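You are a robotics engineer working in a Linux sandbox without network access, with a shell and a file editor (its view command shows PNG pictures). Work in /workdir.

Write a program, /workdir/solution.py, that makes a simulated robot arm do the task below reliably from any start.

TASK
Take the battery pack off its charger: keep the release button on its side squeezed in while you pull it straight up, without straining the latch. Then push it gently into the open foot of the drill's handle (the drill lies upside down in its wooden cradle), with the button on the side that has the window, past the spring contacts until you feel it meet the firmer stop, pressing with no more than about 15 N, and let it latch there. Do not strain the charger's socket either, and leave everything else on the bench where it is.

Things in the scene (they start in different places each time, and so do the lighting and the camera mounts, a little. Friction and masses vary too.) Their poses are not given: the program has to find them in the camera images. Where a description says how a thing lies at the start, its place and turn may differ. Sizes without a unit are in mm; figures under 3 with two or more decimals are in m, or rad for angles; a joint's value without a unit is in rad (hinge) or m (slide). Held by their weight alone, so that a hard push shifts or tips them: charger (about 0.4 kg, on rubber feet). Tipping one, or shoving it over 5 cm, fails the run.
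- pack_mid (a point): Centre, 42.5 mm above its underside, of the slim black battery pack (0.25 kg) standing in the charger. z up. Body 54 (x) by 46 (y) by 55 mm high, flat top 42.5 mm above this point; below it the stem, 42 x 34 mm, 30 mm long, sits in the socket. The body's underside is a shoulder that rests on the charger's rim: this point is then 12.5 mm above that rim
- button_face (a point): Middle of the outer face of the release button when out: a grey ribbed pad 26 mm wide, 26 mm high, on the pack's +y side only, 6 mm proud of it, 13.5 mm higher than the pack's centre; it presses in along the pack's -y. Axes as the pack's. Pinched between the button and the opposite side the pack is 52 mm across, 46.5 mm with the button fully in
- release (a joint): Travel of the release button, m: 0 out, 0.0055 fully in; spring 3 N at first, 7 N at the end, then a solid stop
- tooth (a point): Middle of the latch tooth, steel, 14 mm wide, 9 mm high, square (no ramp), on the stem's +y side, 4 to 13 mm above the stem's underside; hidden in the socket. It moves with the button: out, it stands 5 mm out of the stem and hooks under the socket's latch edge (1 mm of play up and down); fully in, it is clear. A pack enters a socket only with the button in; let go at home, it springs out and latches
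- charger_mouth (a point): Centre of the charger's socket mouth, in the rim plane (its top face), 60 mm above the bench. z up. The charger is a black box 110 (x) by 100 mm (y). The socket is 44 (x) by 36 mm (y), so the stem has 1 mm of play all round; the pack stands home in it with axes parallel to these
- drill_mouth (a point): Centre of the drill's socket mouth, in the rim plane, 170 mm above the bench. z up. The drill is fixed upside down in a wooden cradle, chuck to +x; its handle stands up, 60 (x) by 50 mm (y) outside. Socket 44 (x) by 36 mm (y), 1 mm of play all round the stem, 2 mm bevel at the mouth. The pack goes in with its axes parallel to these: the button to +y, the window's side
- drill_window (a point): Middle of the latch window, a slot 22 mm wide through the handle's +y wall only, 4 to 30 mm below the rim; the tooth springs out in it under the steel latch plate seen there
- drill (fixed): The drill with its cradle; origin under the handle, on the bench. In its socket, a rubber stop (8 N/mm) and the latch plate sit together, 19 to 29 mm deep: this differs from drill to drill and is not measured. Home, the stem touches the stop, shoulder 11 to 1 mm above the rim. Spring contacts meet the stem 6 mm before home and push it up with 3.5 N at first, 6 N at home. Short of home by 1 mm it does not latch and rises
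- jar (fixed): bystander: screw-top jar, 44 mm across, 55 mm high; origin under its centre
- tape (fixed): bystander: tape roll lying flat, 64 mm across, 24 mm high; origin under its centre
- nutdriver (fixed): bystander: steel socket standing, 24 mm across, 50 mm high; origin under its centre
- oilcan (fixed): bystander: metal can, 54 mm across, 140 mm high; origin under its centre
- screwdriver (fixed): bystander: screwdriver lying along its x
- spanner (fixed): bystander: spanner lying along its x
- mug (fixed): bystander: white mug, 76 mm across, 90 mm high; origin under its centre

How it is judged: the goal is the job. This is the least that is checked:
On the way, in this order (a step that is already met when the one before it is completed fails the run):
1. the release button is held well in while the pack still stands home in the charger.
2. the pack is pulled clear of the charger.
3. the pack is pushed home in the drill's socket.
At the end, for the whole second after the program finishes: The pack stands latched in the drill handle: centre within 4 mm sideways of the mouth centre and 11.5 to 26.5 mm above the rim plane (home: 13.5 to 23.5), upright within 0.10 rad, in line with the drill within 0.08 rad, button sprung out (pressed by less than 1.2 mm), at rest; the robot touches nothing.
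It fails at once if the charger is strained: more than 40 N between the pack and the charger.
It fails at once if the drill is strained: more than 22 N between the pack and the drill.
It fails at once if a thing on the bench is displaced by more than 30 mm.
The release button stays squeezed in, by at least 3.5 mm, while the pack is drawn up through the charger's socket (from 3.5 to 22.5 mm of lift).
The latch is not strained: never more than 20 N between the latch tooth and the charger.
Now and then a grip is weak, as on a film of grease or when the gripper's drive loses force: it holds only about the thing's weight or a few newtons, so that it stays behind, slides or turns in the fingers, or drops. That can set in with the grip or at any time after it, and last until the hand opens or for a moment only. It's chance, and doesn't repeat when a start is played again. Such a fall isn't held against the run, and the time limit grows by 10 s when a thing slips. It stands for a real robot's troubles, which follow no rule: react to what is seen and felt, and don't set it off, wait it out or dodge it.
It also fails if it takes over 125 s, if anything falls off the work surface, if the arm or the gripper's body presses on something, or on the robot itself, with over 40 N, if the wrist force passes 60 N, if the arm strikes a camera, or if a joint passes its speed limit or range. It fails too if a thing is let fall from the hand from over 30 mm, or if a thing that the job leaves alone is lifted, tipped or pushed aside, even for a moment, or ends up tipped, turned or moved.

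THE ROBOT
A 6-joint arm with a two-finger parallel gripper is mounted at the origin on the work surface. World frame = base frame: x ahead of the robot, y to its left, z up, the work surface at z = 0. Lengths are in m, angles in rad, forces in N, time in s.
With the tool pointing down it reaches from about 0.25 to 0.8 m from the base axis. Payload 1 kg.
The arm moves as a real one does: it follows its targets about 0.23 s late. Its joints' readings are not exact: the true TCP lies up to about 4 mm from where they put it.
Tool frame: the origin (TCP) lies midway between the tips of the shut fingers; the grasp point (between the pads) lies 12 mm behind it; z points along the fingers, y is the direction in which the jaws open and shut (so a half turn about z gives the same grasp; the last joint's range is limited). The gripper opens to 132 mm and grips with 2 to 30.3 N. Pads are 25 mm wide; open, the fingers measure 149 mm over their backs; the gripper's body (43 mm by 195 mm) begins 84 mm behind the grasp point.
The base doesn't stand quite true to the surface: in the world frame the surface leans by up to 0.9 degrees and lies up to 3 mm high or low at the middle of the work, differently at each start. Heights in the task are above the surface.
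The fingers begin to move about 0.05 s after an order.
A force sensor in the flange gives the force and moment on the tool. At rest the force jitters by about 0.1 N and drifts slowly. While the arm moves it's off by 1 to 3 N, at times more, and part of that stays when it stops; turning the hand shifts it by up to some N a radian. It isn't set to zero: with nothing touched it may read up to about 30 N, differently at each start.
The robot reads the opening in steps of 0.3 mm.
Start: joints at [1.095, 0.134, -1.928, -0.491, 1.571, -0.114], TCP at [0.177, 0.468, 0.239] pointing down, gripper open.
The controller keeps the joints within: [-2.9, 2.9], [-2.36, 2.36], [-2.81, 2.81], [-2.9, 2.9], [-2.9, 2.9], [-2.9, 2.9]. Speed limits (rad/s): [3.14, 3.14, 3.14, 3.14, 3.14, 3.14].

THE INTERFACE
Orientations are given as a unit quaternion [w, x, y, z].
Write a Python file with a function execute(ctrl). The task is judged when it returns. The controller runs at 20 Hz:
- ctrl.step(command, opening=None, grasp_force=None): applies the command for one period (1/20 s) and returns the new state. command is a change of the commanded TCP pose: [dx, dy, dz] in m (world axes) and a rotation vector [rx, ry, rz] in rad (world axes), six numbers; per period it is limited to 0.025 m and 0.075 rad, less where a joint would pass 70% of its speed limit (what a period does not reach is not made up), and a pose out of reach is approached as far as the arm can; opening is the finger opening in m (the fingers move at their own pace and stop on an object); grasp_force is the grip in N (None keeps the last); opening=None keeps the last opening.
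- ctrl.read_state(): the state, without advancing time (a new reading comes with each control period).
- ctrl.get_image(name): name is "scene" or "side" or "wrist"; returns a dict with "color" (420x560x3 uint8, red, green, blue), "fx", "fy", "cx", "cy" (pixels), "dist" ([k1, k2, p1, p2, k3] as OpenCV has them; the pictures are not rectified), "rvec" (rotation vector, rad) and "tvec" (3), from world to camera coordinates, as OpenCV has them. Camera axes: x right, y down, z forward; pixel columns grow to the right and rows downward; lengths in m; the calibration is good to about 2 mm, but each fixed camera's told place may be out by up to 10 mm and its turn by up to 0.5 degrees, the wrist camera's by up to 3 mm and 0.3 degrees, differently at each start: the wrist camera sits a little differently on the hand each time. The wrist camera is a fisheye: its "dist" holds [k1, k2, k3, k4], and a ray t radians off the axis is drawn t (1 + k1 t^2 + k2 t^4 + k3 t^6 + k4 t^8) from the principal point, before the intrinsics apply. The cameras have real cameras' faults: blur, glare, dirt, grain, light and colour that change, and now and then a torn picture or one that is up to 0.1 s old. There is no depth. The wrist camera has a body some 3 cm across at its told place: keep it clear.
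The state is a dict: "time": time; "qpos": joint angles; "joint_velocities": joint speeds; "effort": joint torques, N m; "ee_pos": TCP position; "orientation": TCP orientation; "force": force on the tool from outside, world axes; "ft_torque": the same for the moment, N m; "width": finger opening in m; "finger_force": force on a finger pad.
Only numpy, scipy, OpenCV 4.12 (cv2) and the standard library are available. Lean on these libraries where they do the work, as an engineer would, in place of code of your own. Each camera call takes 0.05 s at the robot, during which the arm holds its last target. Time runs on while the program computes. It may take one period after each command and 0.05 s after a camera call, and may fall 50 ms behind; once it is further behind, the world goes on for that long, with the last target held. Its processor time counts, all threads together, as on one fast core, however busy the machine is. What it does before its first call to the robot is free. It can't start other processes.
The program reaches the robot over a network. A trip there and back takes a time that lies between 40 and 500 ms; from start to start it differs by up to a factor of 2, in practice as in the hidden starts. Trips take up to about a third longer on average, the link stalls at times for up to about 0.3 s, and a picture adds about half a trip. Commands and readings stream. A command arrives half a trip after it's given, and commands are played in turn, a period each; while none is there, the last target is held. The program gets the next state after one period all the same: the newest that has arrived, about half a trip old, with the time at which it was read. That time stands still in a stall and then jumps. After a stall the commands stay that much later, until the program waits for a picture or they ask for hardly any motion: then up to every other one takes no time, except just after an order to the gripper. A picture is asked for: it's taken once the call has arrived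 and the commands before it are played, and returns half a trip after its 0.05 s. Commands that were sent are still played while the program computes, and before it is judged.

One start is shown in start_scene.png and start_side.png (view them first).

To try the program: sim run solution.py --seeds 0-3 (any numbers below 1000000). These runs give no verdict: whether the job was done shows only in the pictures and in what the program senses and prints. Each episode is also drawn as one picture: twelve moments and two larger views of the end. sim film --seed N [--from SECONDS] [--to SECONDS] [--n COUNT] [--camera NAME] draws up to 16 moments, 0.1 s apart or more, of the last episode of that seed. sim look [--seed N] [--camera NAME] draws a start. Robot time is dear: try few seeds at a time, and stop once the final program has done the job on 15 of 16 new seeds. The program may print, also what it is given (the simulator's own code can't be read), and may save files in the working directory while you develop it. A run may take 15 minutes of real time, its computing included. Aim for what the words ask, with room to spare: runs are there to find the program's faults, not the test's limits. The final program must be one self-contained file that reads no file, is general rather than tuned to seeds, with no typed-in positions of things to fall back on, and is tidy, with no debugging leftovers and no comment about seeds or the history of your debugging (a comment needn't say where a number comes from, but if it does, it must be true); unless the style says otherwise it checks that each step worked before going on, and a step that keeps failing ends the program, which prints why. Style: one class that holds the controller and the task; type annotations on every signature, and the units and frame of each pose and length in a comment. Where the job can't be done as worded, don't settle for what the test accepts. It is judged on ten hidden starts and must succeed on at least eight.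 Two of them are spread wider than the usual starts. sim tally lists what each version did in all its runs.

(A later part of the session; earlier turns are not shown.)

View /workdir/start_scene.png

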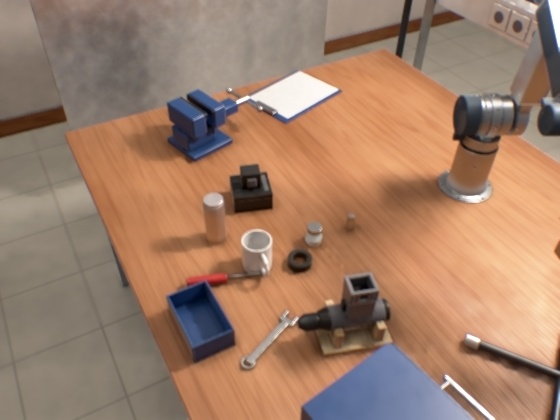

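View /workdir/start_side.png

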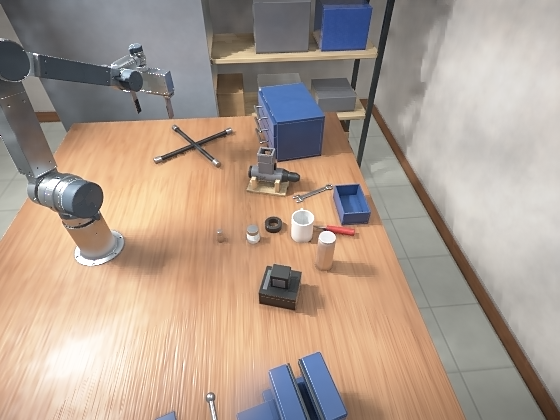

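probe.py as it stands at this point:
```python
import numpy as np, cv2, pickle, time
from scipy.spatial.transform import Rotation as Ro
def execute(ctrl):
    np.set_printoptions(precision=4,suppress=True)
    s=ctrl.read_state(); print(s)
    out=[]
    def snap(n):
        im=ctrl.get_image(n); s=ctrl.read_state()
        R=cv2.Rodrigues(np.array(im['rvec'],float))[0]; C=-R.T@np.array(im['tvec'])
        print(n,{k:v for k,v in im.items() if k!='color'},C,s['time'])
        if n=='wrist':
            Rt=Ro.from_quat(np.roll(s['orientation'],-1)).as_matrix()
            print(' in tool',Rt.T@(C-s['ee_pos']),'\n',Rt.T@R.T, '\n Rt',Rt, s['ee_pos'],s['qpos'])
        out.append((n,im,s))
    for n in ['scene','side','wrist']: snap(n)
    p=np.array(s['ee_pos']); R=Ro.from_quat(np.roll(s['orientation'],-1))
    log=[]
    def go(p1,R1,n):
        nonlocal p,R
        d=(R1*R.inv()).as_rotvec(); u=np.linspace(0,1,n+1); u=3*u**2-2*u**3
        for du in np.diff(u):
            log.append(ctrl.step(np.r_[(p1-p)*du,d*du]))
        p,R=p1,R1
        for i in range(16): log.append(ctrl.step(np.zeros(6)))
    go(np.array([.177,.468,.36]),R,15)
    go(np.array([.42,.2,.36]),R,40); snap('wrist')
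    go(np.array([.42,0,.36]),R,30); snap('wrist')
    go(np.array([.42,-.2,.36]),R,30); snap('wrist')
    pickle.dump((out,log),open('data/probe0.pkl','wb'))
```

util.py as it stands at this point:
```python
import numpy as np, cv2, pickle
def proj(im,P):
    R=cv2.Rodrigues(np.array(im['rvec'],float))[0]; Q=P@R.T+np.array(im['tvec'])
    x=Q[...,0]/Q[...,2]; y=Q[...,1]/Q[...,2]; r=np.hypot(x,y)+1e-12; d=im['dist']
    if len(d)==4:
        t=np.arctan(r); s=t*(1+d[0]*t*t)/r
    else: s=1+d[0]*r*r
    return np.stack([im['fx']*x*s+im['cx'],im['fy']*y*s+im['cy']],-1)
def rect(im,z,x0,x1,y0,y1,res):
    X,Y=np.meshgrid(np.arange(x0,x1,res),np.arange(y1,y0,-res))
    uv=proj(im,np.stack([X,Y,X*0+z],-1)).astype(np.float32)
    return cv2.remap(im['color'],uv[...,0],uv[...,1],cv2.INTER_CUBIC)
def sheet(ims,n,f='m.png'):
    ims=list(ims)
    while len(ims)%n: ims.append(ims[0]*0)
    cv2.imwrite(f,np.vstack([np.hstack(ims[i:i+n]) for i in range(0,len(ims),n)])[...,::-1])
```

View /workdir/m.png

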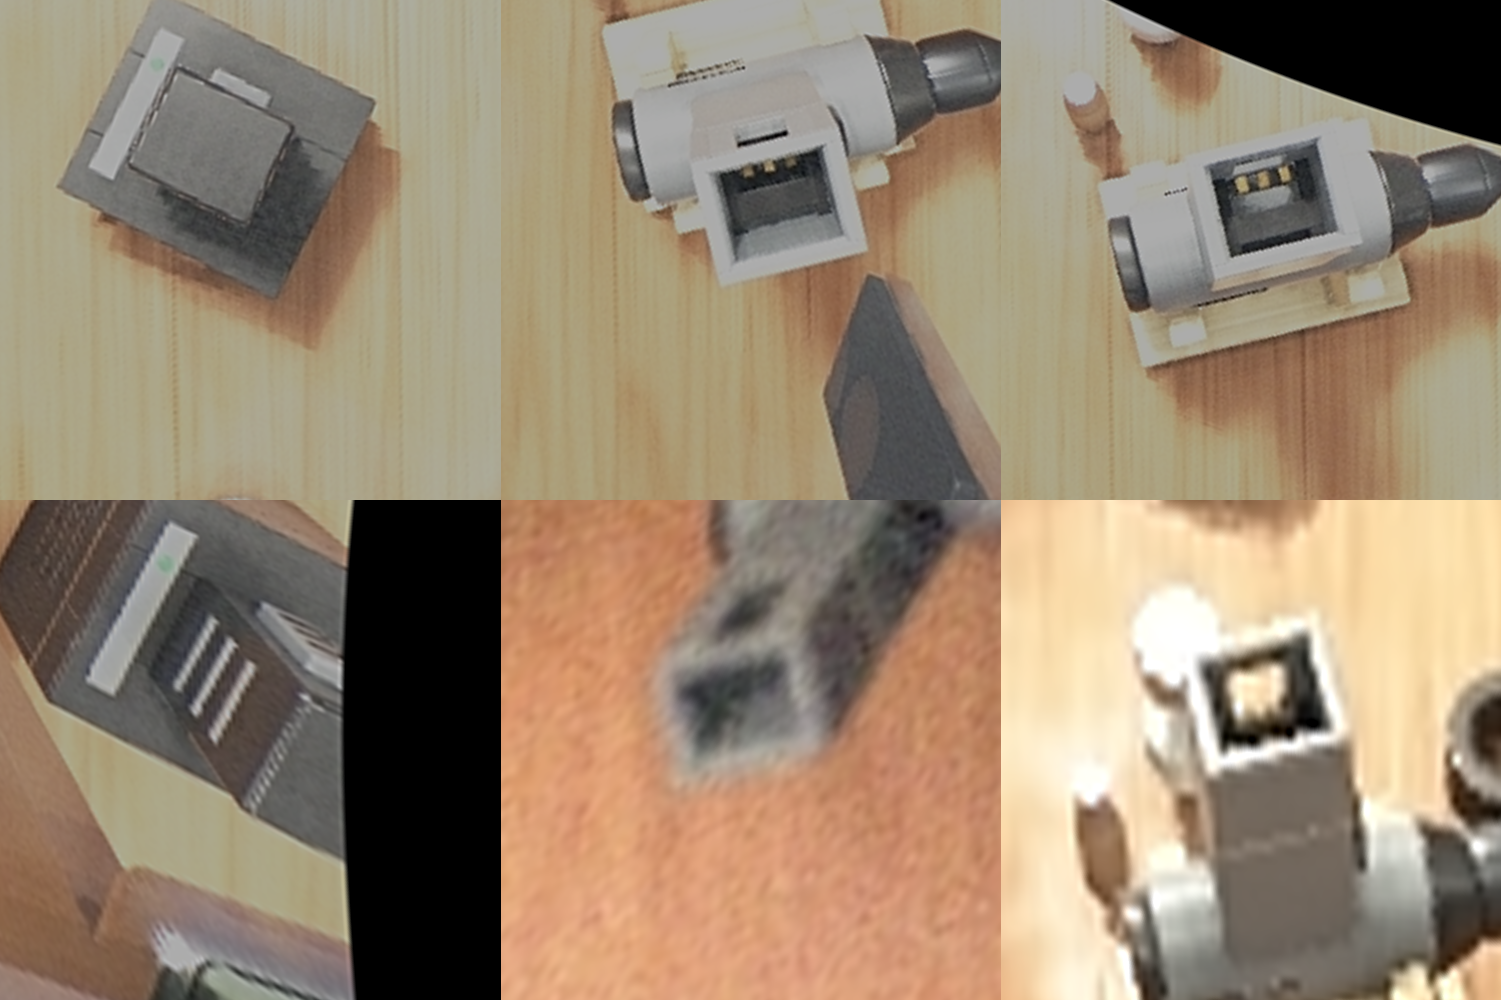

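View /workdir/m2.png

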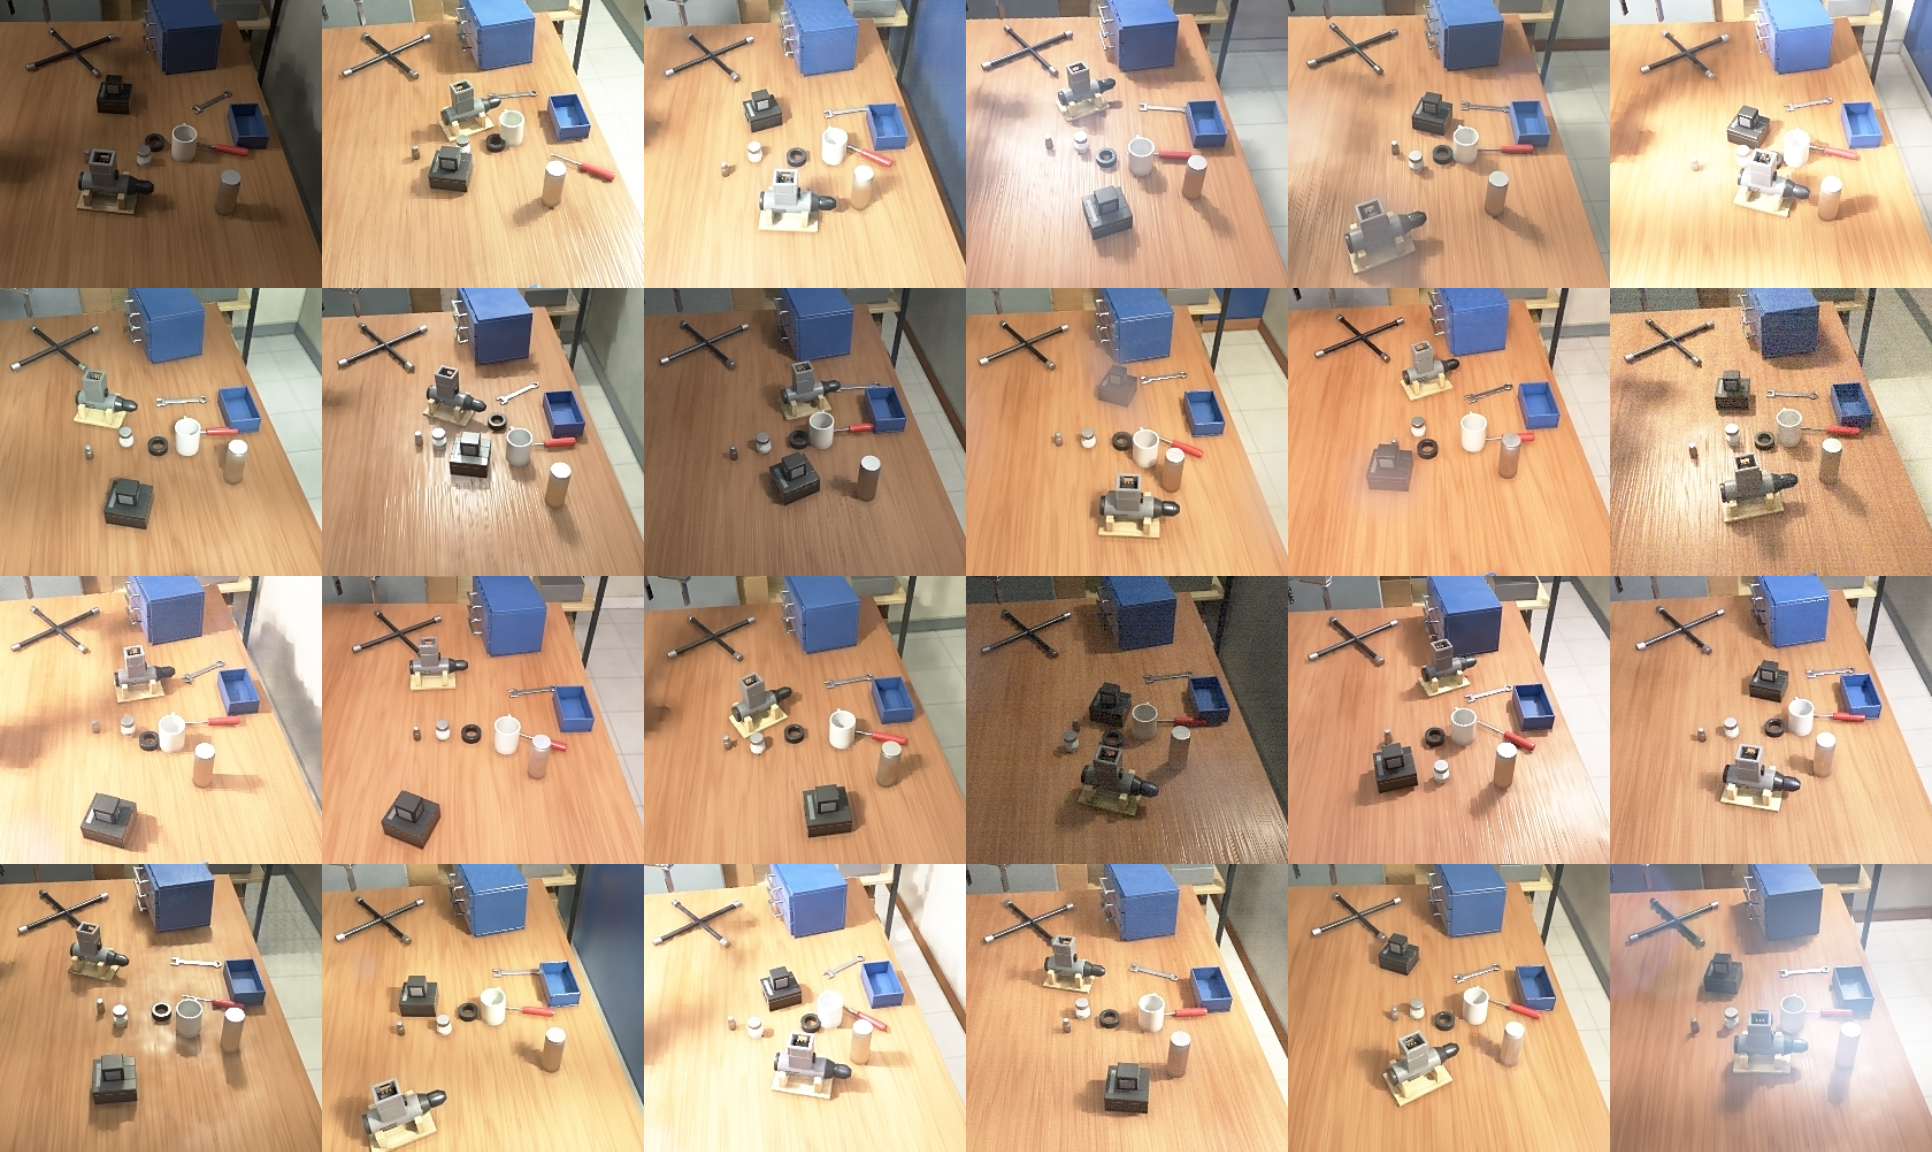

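```bash
cd /workdir; cat > probe.py <<'E'
import numpy as np, cv2, pickle, time
from scipy.spatial.transform import Rotation as Ro
def execute(ctrl):
    s=ctrl.read_state(); out=[]; log=[]
    def snap(n='wrist'):
        im=ctrl.get_image(n); s=ctrl.read_state(); out.append((n,im,s))
    p=np.array(s['ee_pos']); R=Ro.from_quat(np.roll(s['orientation'],-1))
    def go(p1,yaw,n,o=None):
        nonlocal p,R
        p1=np.array(p1); R1=Ro.from_euler('z',yaw)*Ro.from_euler('x',np.pi)
        d=(R1*R.inv()).as_rotvec(); u=np.linspace(0,1,n+1); u=3*u**2-2*u**3
        for du in np.diff(u):
            log.append(ctrl.step(np.r_[(p1-p)*du,d*du],o))
        p,R=p1,R1
        for i in range(12): log.append(ctrl.step(np.zeros(6)))
    def at(c,yaw,d): return np.array(c)+Ro.from_euler('z',yaw).apply(d)
    go([.2,.45,.36],1.2,15)
    P=[.435,.261,.115]; a=np.radians(-25.4); D=[.4915,-.082,.17]; b=np.radians(14.5)
    go([.45,.2,.36],0,40); snap()
    for c,y in((P,a),(D,b)):
        for d in ([-.07,0,.08],[-.02,.08,.04],[-.02,-.07,.04],[-.07,0.01,.02],[0,0,.02]):
            go(at(c,y,d),y,25); snap()
        if c is P:
            go(at(c,y,[0,0,-.035]),y,25); snap()
        go(at(c,y,[0,0,.15]),y,20)
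    pickle.dump((out,log),open('data/probe1.pkl','wb'))
E
sim run probe.py --seeds 0; python3 -c "
from util import *
o,l=pickle.load(open('data/probe1.pkl','rb'))
sheet([x[1]['color'] for x in o],3)
"
```

View /workdir/m.png

```text
seed 0: ran (37.73 s)
  peaks (forces smoothed over 0.04 s; joint_speed as a share of its limit): {'wrist_N': 1.23, 'joint_speed': 0.51}
seed 0 drawn, picture: /workdir/pics/film_2_0.png
1 run
```

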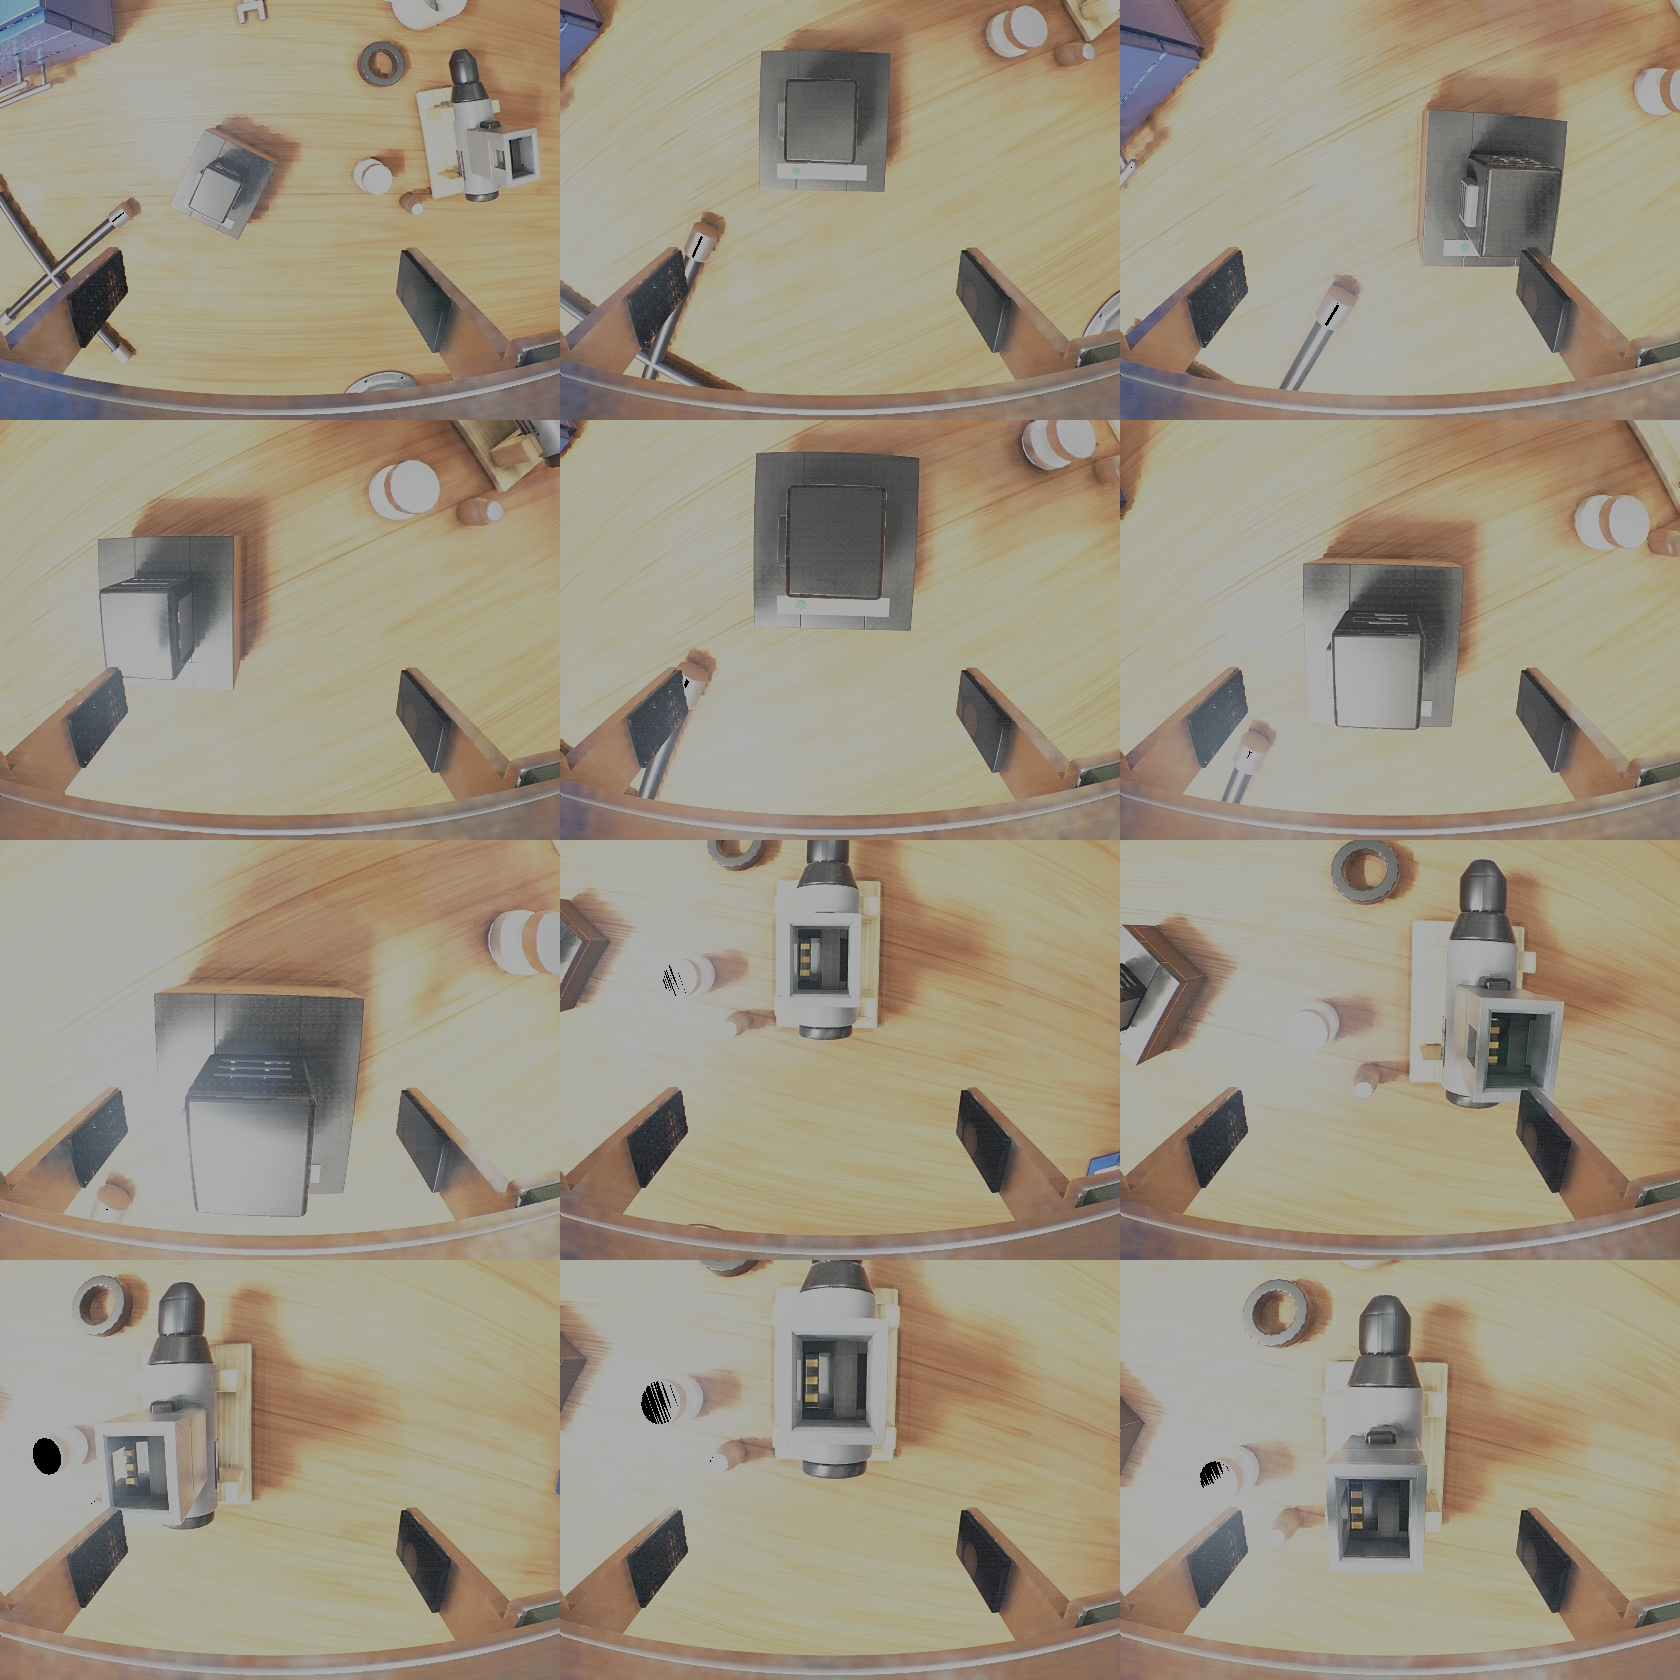

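```bash
cd /workdir; cat >> util.py <<'E'
def rect2(im,c,yaw,half,res):
    a=np.arange(-half,half,res)+res/2; U,V=np.meshgrid(a,-a)
    P=np.stack([c[0]+U*np.cos(yaw)-V*np.sin(yaw),c[1]+U*np.sin(yaw)+V*np.cos(yaw),U*0+c[2]],-1)
    uv=proj(im,P).astype(np.float32)
    o=cv2.remap(im['color'],uv[...,0],uv[...,1],cv2.INTER_CUBIC)
    return np.clip(o*(255/max(30,np.percentile(o,99.5))),0,255).astype(np.uint8)
E
python3 -c "
from util import *
o,l=pickle.load(open('data/probe1.pkl','rb'))
P=[.435,.261,.115]; a=np.radians(-25.4); D=[.4915,-.082,.17]; b=np.radians(14.5)
sheet([rect2(o[i][1],P,a,.06,.0002) for i in range(1,7)],3)
sheet([rect2(o[i][1],D,b,.06,.0002) for i in (0,7,8,9,10,11)],3,'m2.png')
"
```

View /workdir/m.png

View /workdir/m2.png

View /workdir/pics/film_2_0.png

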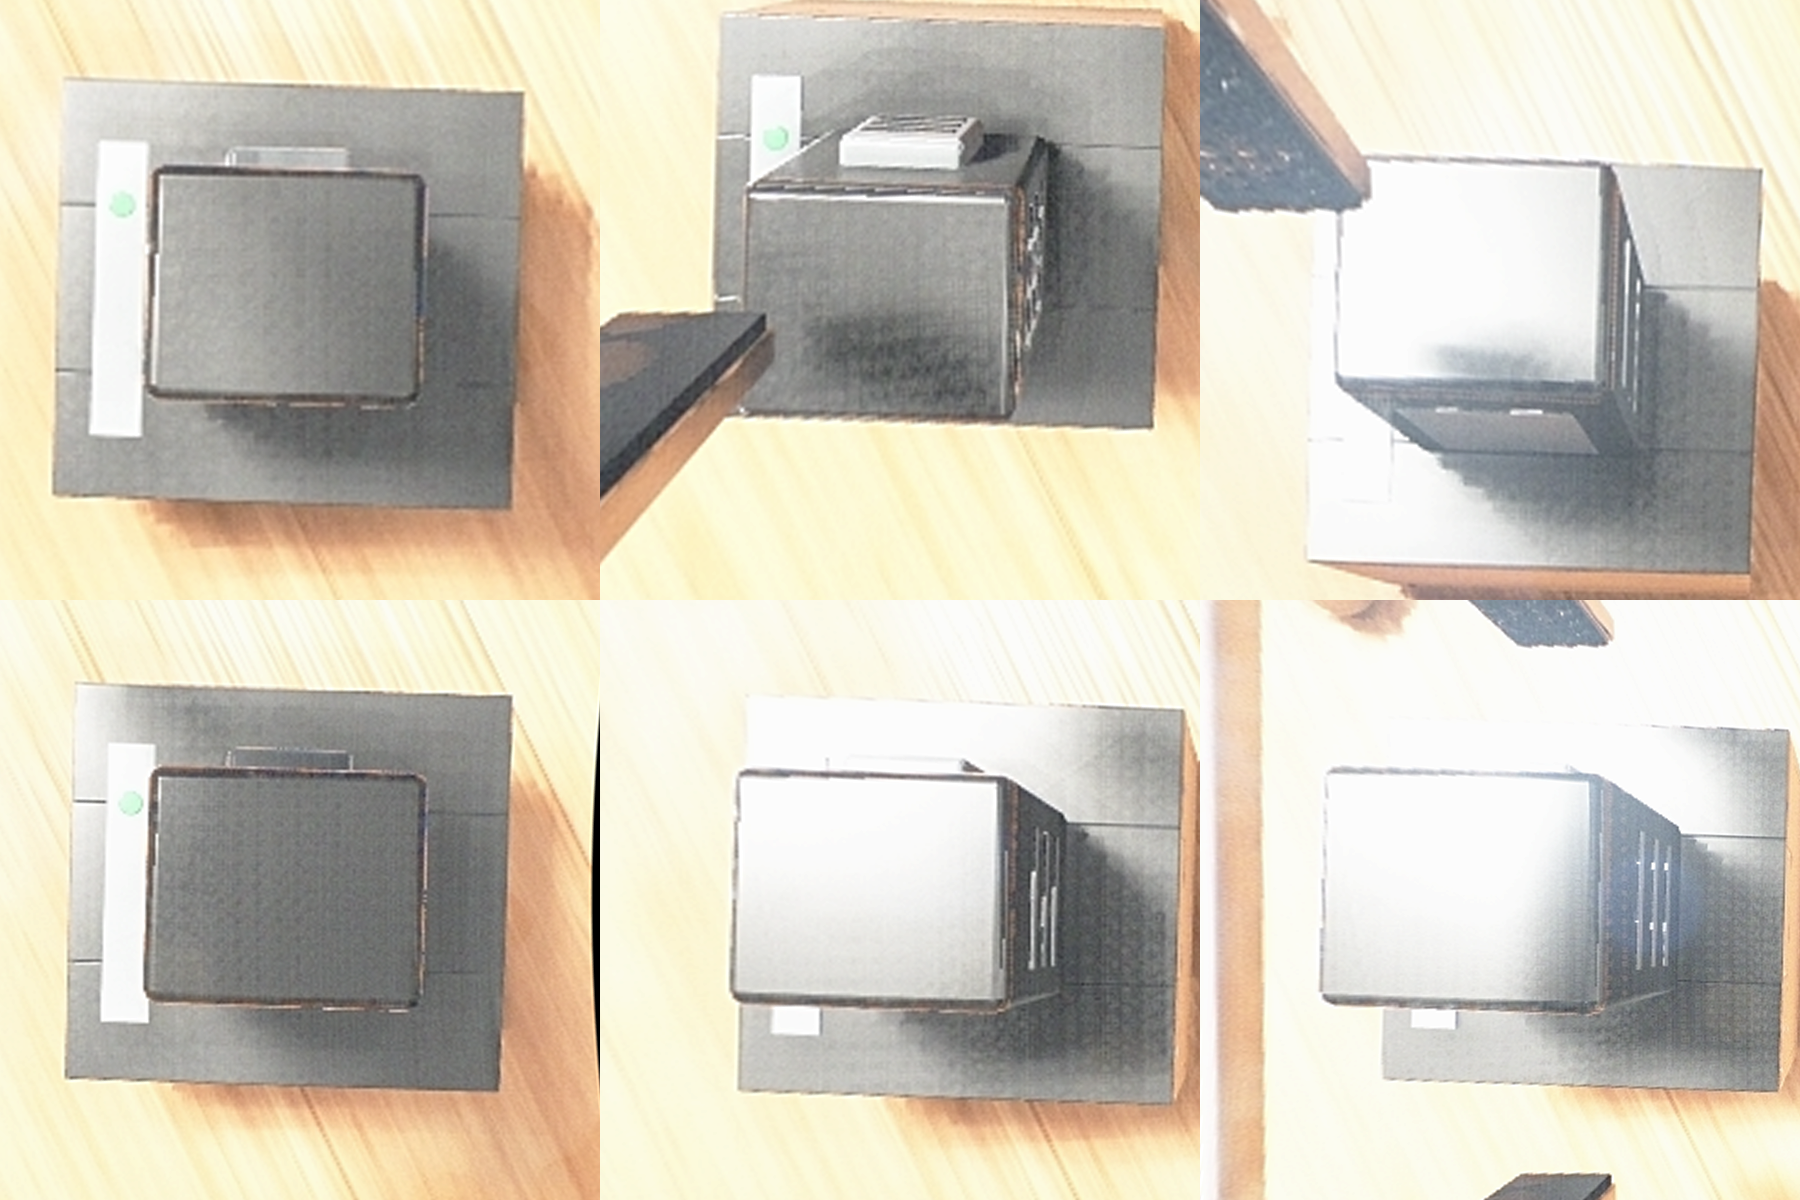

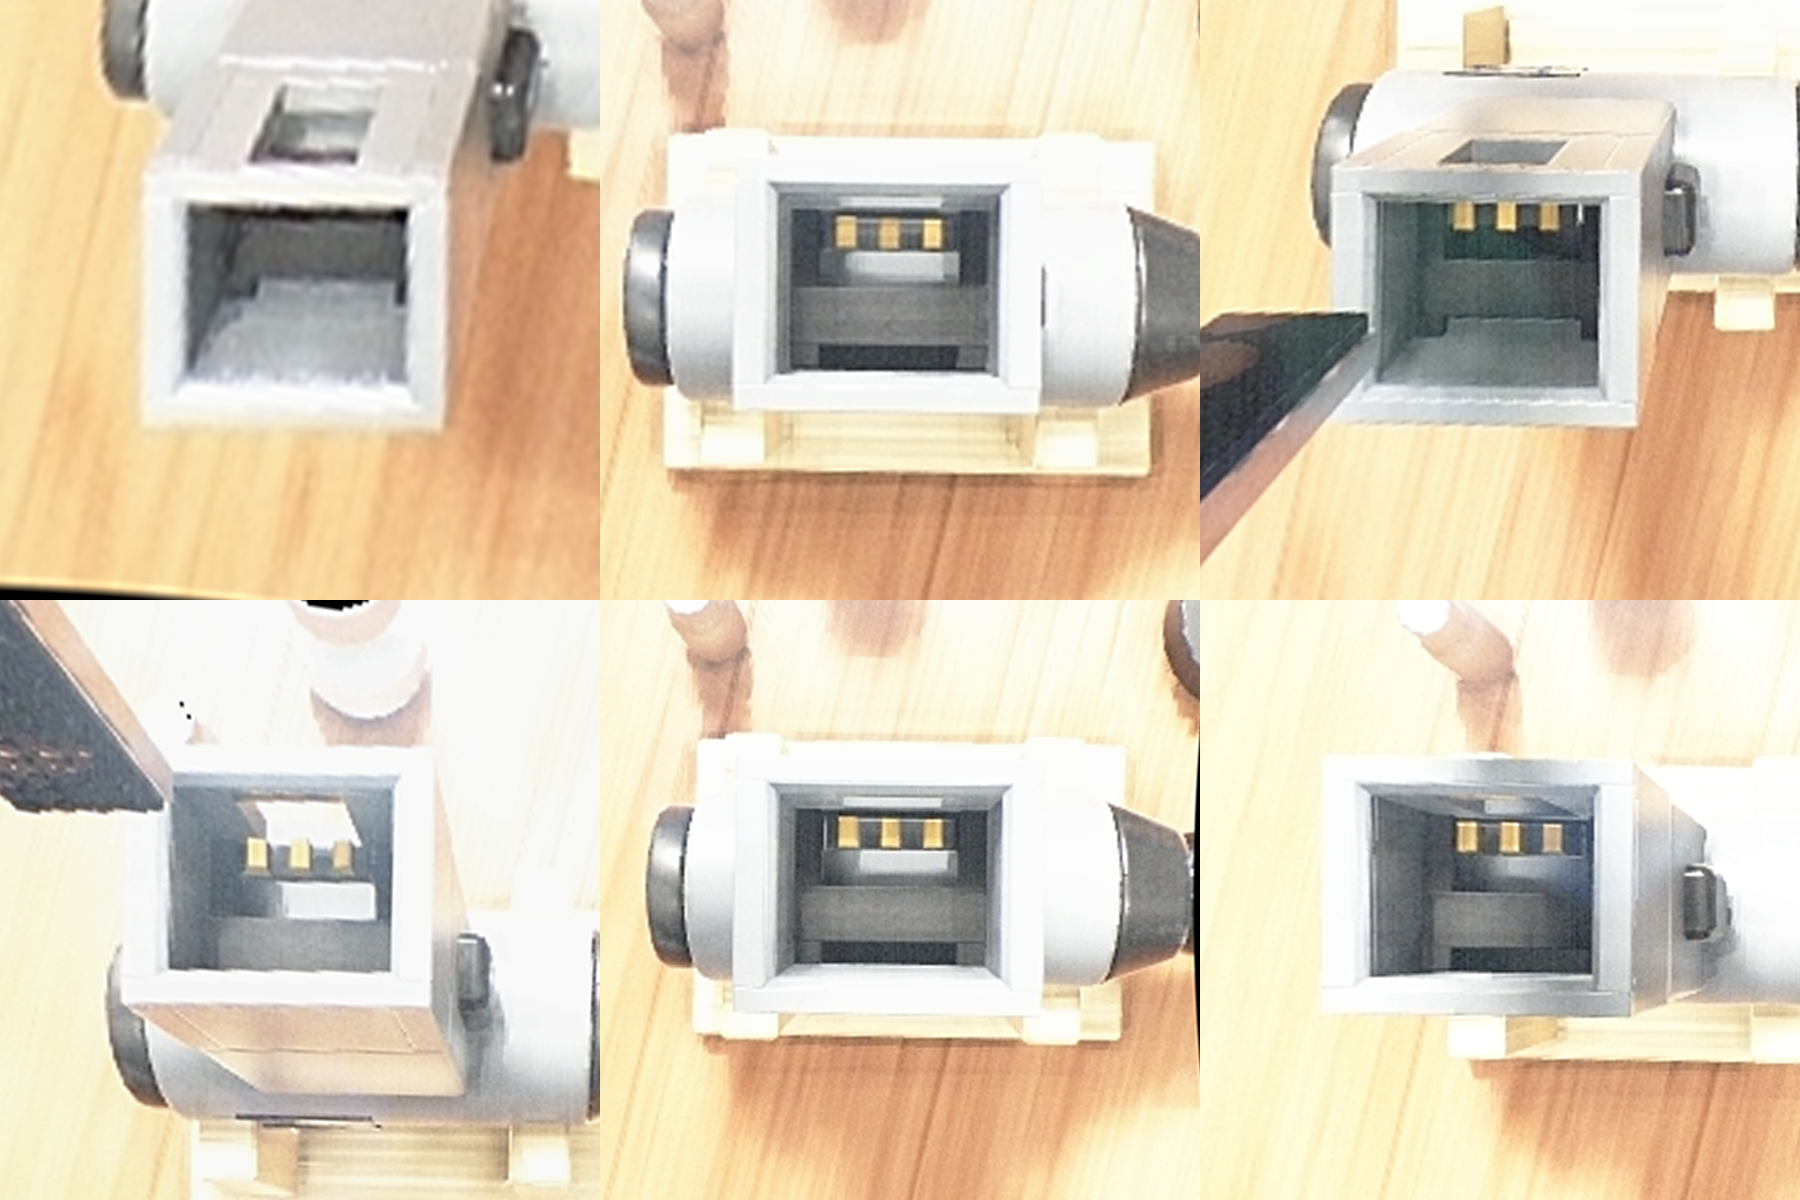

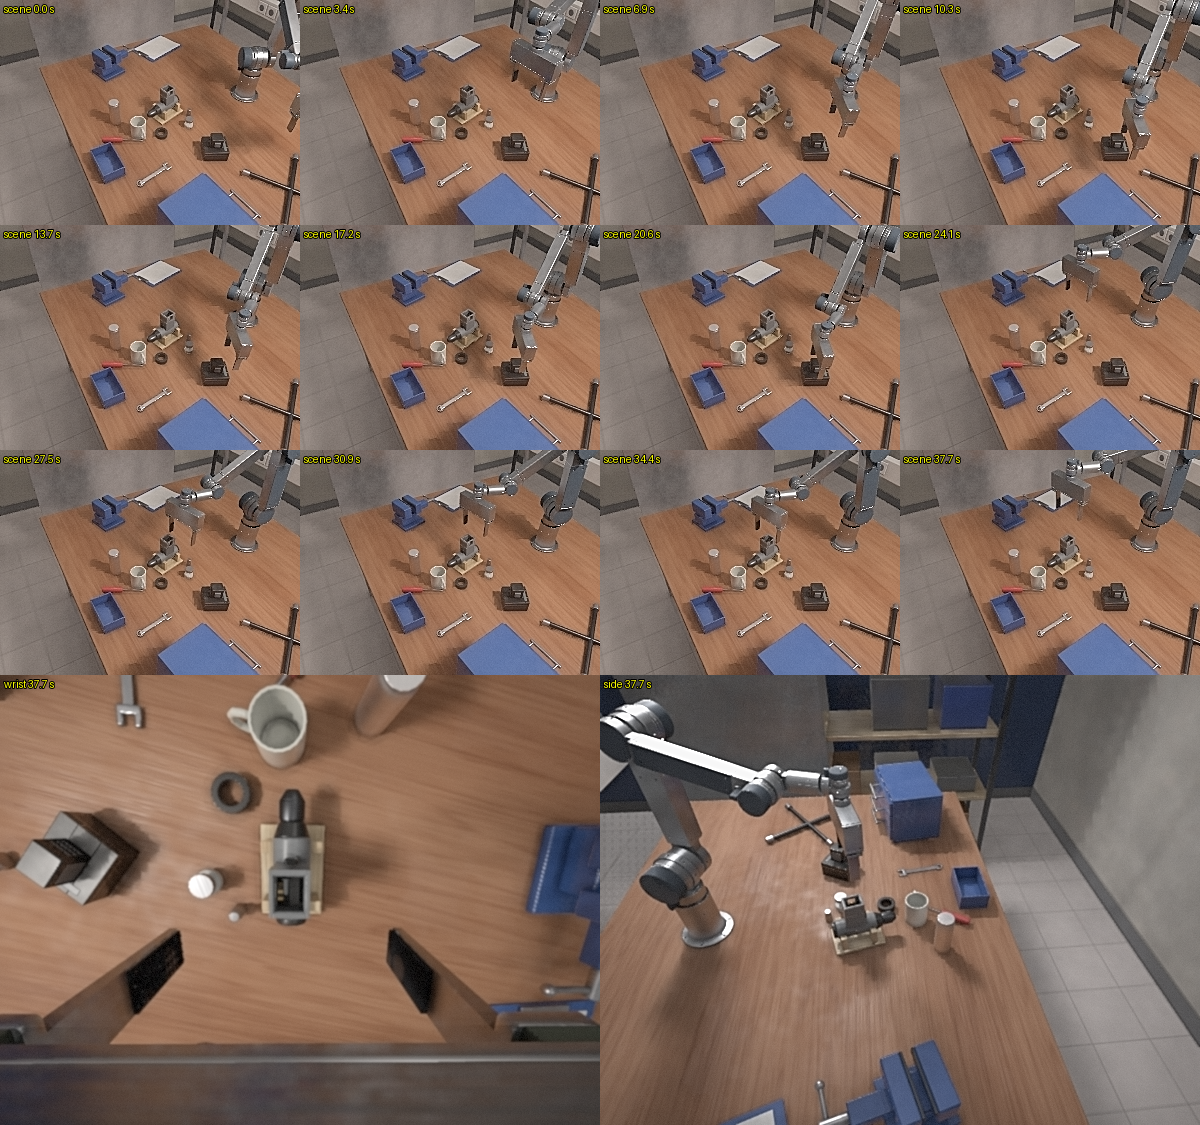

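```bash
cd /workdir; cat > probe.py <<'E'
import numpy as np, cv2, pickle, time, os
from scipy.spatial.transform import Rotation as Ro
def execute(ctrl):
    s=ctrl.read_state(); out=[]; log=[]
    def snap(n='wrist'):
        im=ctrl.get_image(n); s=ctrl.read_state(); out.append((n,im,s))
    p=np.array(s['ee_pos']); R=Ro.from_quat(np.roll(s['orientation'],-1))
    def go(p1,yaw,n,o=None):
        nonlocal p,R
        p1=np.array(p1); R1=Ro.from_euler('z',yaw)*Ro.from_euler('x',np.pi)
        d=(R1*R.inv()).as_rotvec(); u=np.linspace(0,1,n+1); u=3*u**2-2*u**3
        for du in np.diff(u):
            log.append(ctrl.step(np.r_[(p1-p)*du,d*du],o))
        p,R=p1,R1
        for i in range(6): log.append(ctrl.step(np.zeros(6)))
    go([.48,.22,.38],0,44); snap()
    go([.48,0,.38],0,22); snap()
    go([.48,-.22,.38],0,22); snap()
    k=len([f for f in os.listdir('data') if f.startswith('sv')])
    pickle.dump(out,open(f'data/sv{k}_{os.getpid()}_{time.time_ns()%100000}.pkl','wb'))
E
sim run probe.py --seeds 6,10,17,21,25,29 2>&1 | tail -30; ls data; python3 -c "
from util import *
import glob
sheet([x[1]['color'] for f in sorted(glob.glob('data/sv*')) for x in pickle.load(open(f,'rb'))],3)
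"
```

View /workdir/m.png

```text
seed 6: ran (7.97 s)
  peaks (forces smoothed over 0.04 s; joint_speed as a share of its limit): {'wrist_N': 0.94, 'joint_speed': 0.18}
seed 10: ran (8.34 s)
  peaks (forces smoothed over 0.04 s; joint_speed as a share of its limit): {'wrist_N': 0.63, 'joint_speed': 0.19}
seed 17: ran (8.25 s)
  peaks (forces smoothed over 0.04 s; joint_speed as a share of its limit): {'wrist_N': 0.82, 'joint_speed': 0.19}
seed 21: ran (8.32 s)
  peaks (forces smoothed over 0.04 s; joint_speed as a share of its limit): {'wrist_N': 0.63, 'joint_speed': 0.19}
seed 25: ran (8.23 s)
  peaks (forces smoothed over 0.04 s; joint_speed as a share of its limit): {'wrist_N': 0.62, 'joint_speed': 0.18}
seed 29: ran (8.45 s)
  peaks (forces smoothed over 0.04 s; joint_speed as a share of its limit): {'wrist_N': 0.65, 'joint_speed': 0.18}
seed 6 drawn, picture: /workdir/pics/film_8_6.png
seed 10 drawn, picture: /workdir/pics/film_8_10.png
seed 17 drawn, picture: /workdir/pics/film_8_17.png
seed 21 drawn, picture: /workdir/pics/film_8_21.png
seed 25 drawn, picture: /workdir/pics/film_8_25.png
seed 29 drawn, picture: /workdir/pics/film_8_29.png
6 run
probe0.pkl
probe1.pkl
sv0_4595_77947.pkl
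sv1_4596_15452.pkl
sv2_4597_88000.pkl
sv3_4593_12998.pkl
sv4_5351_56636.pkl
sv5_5354_12220.pkl
```

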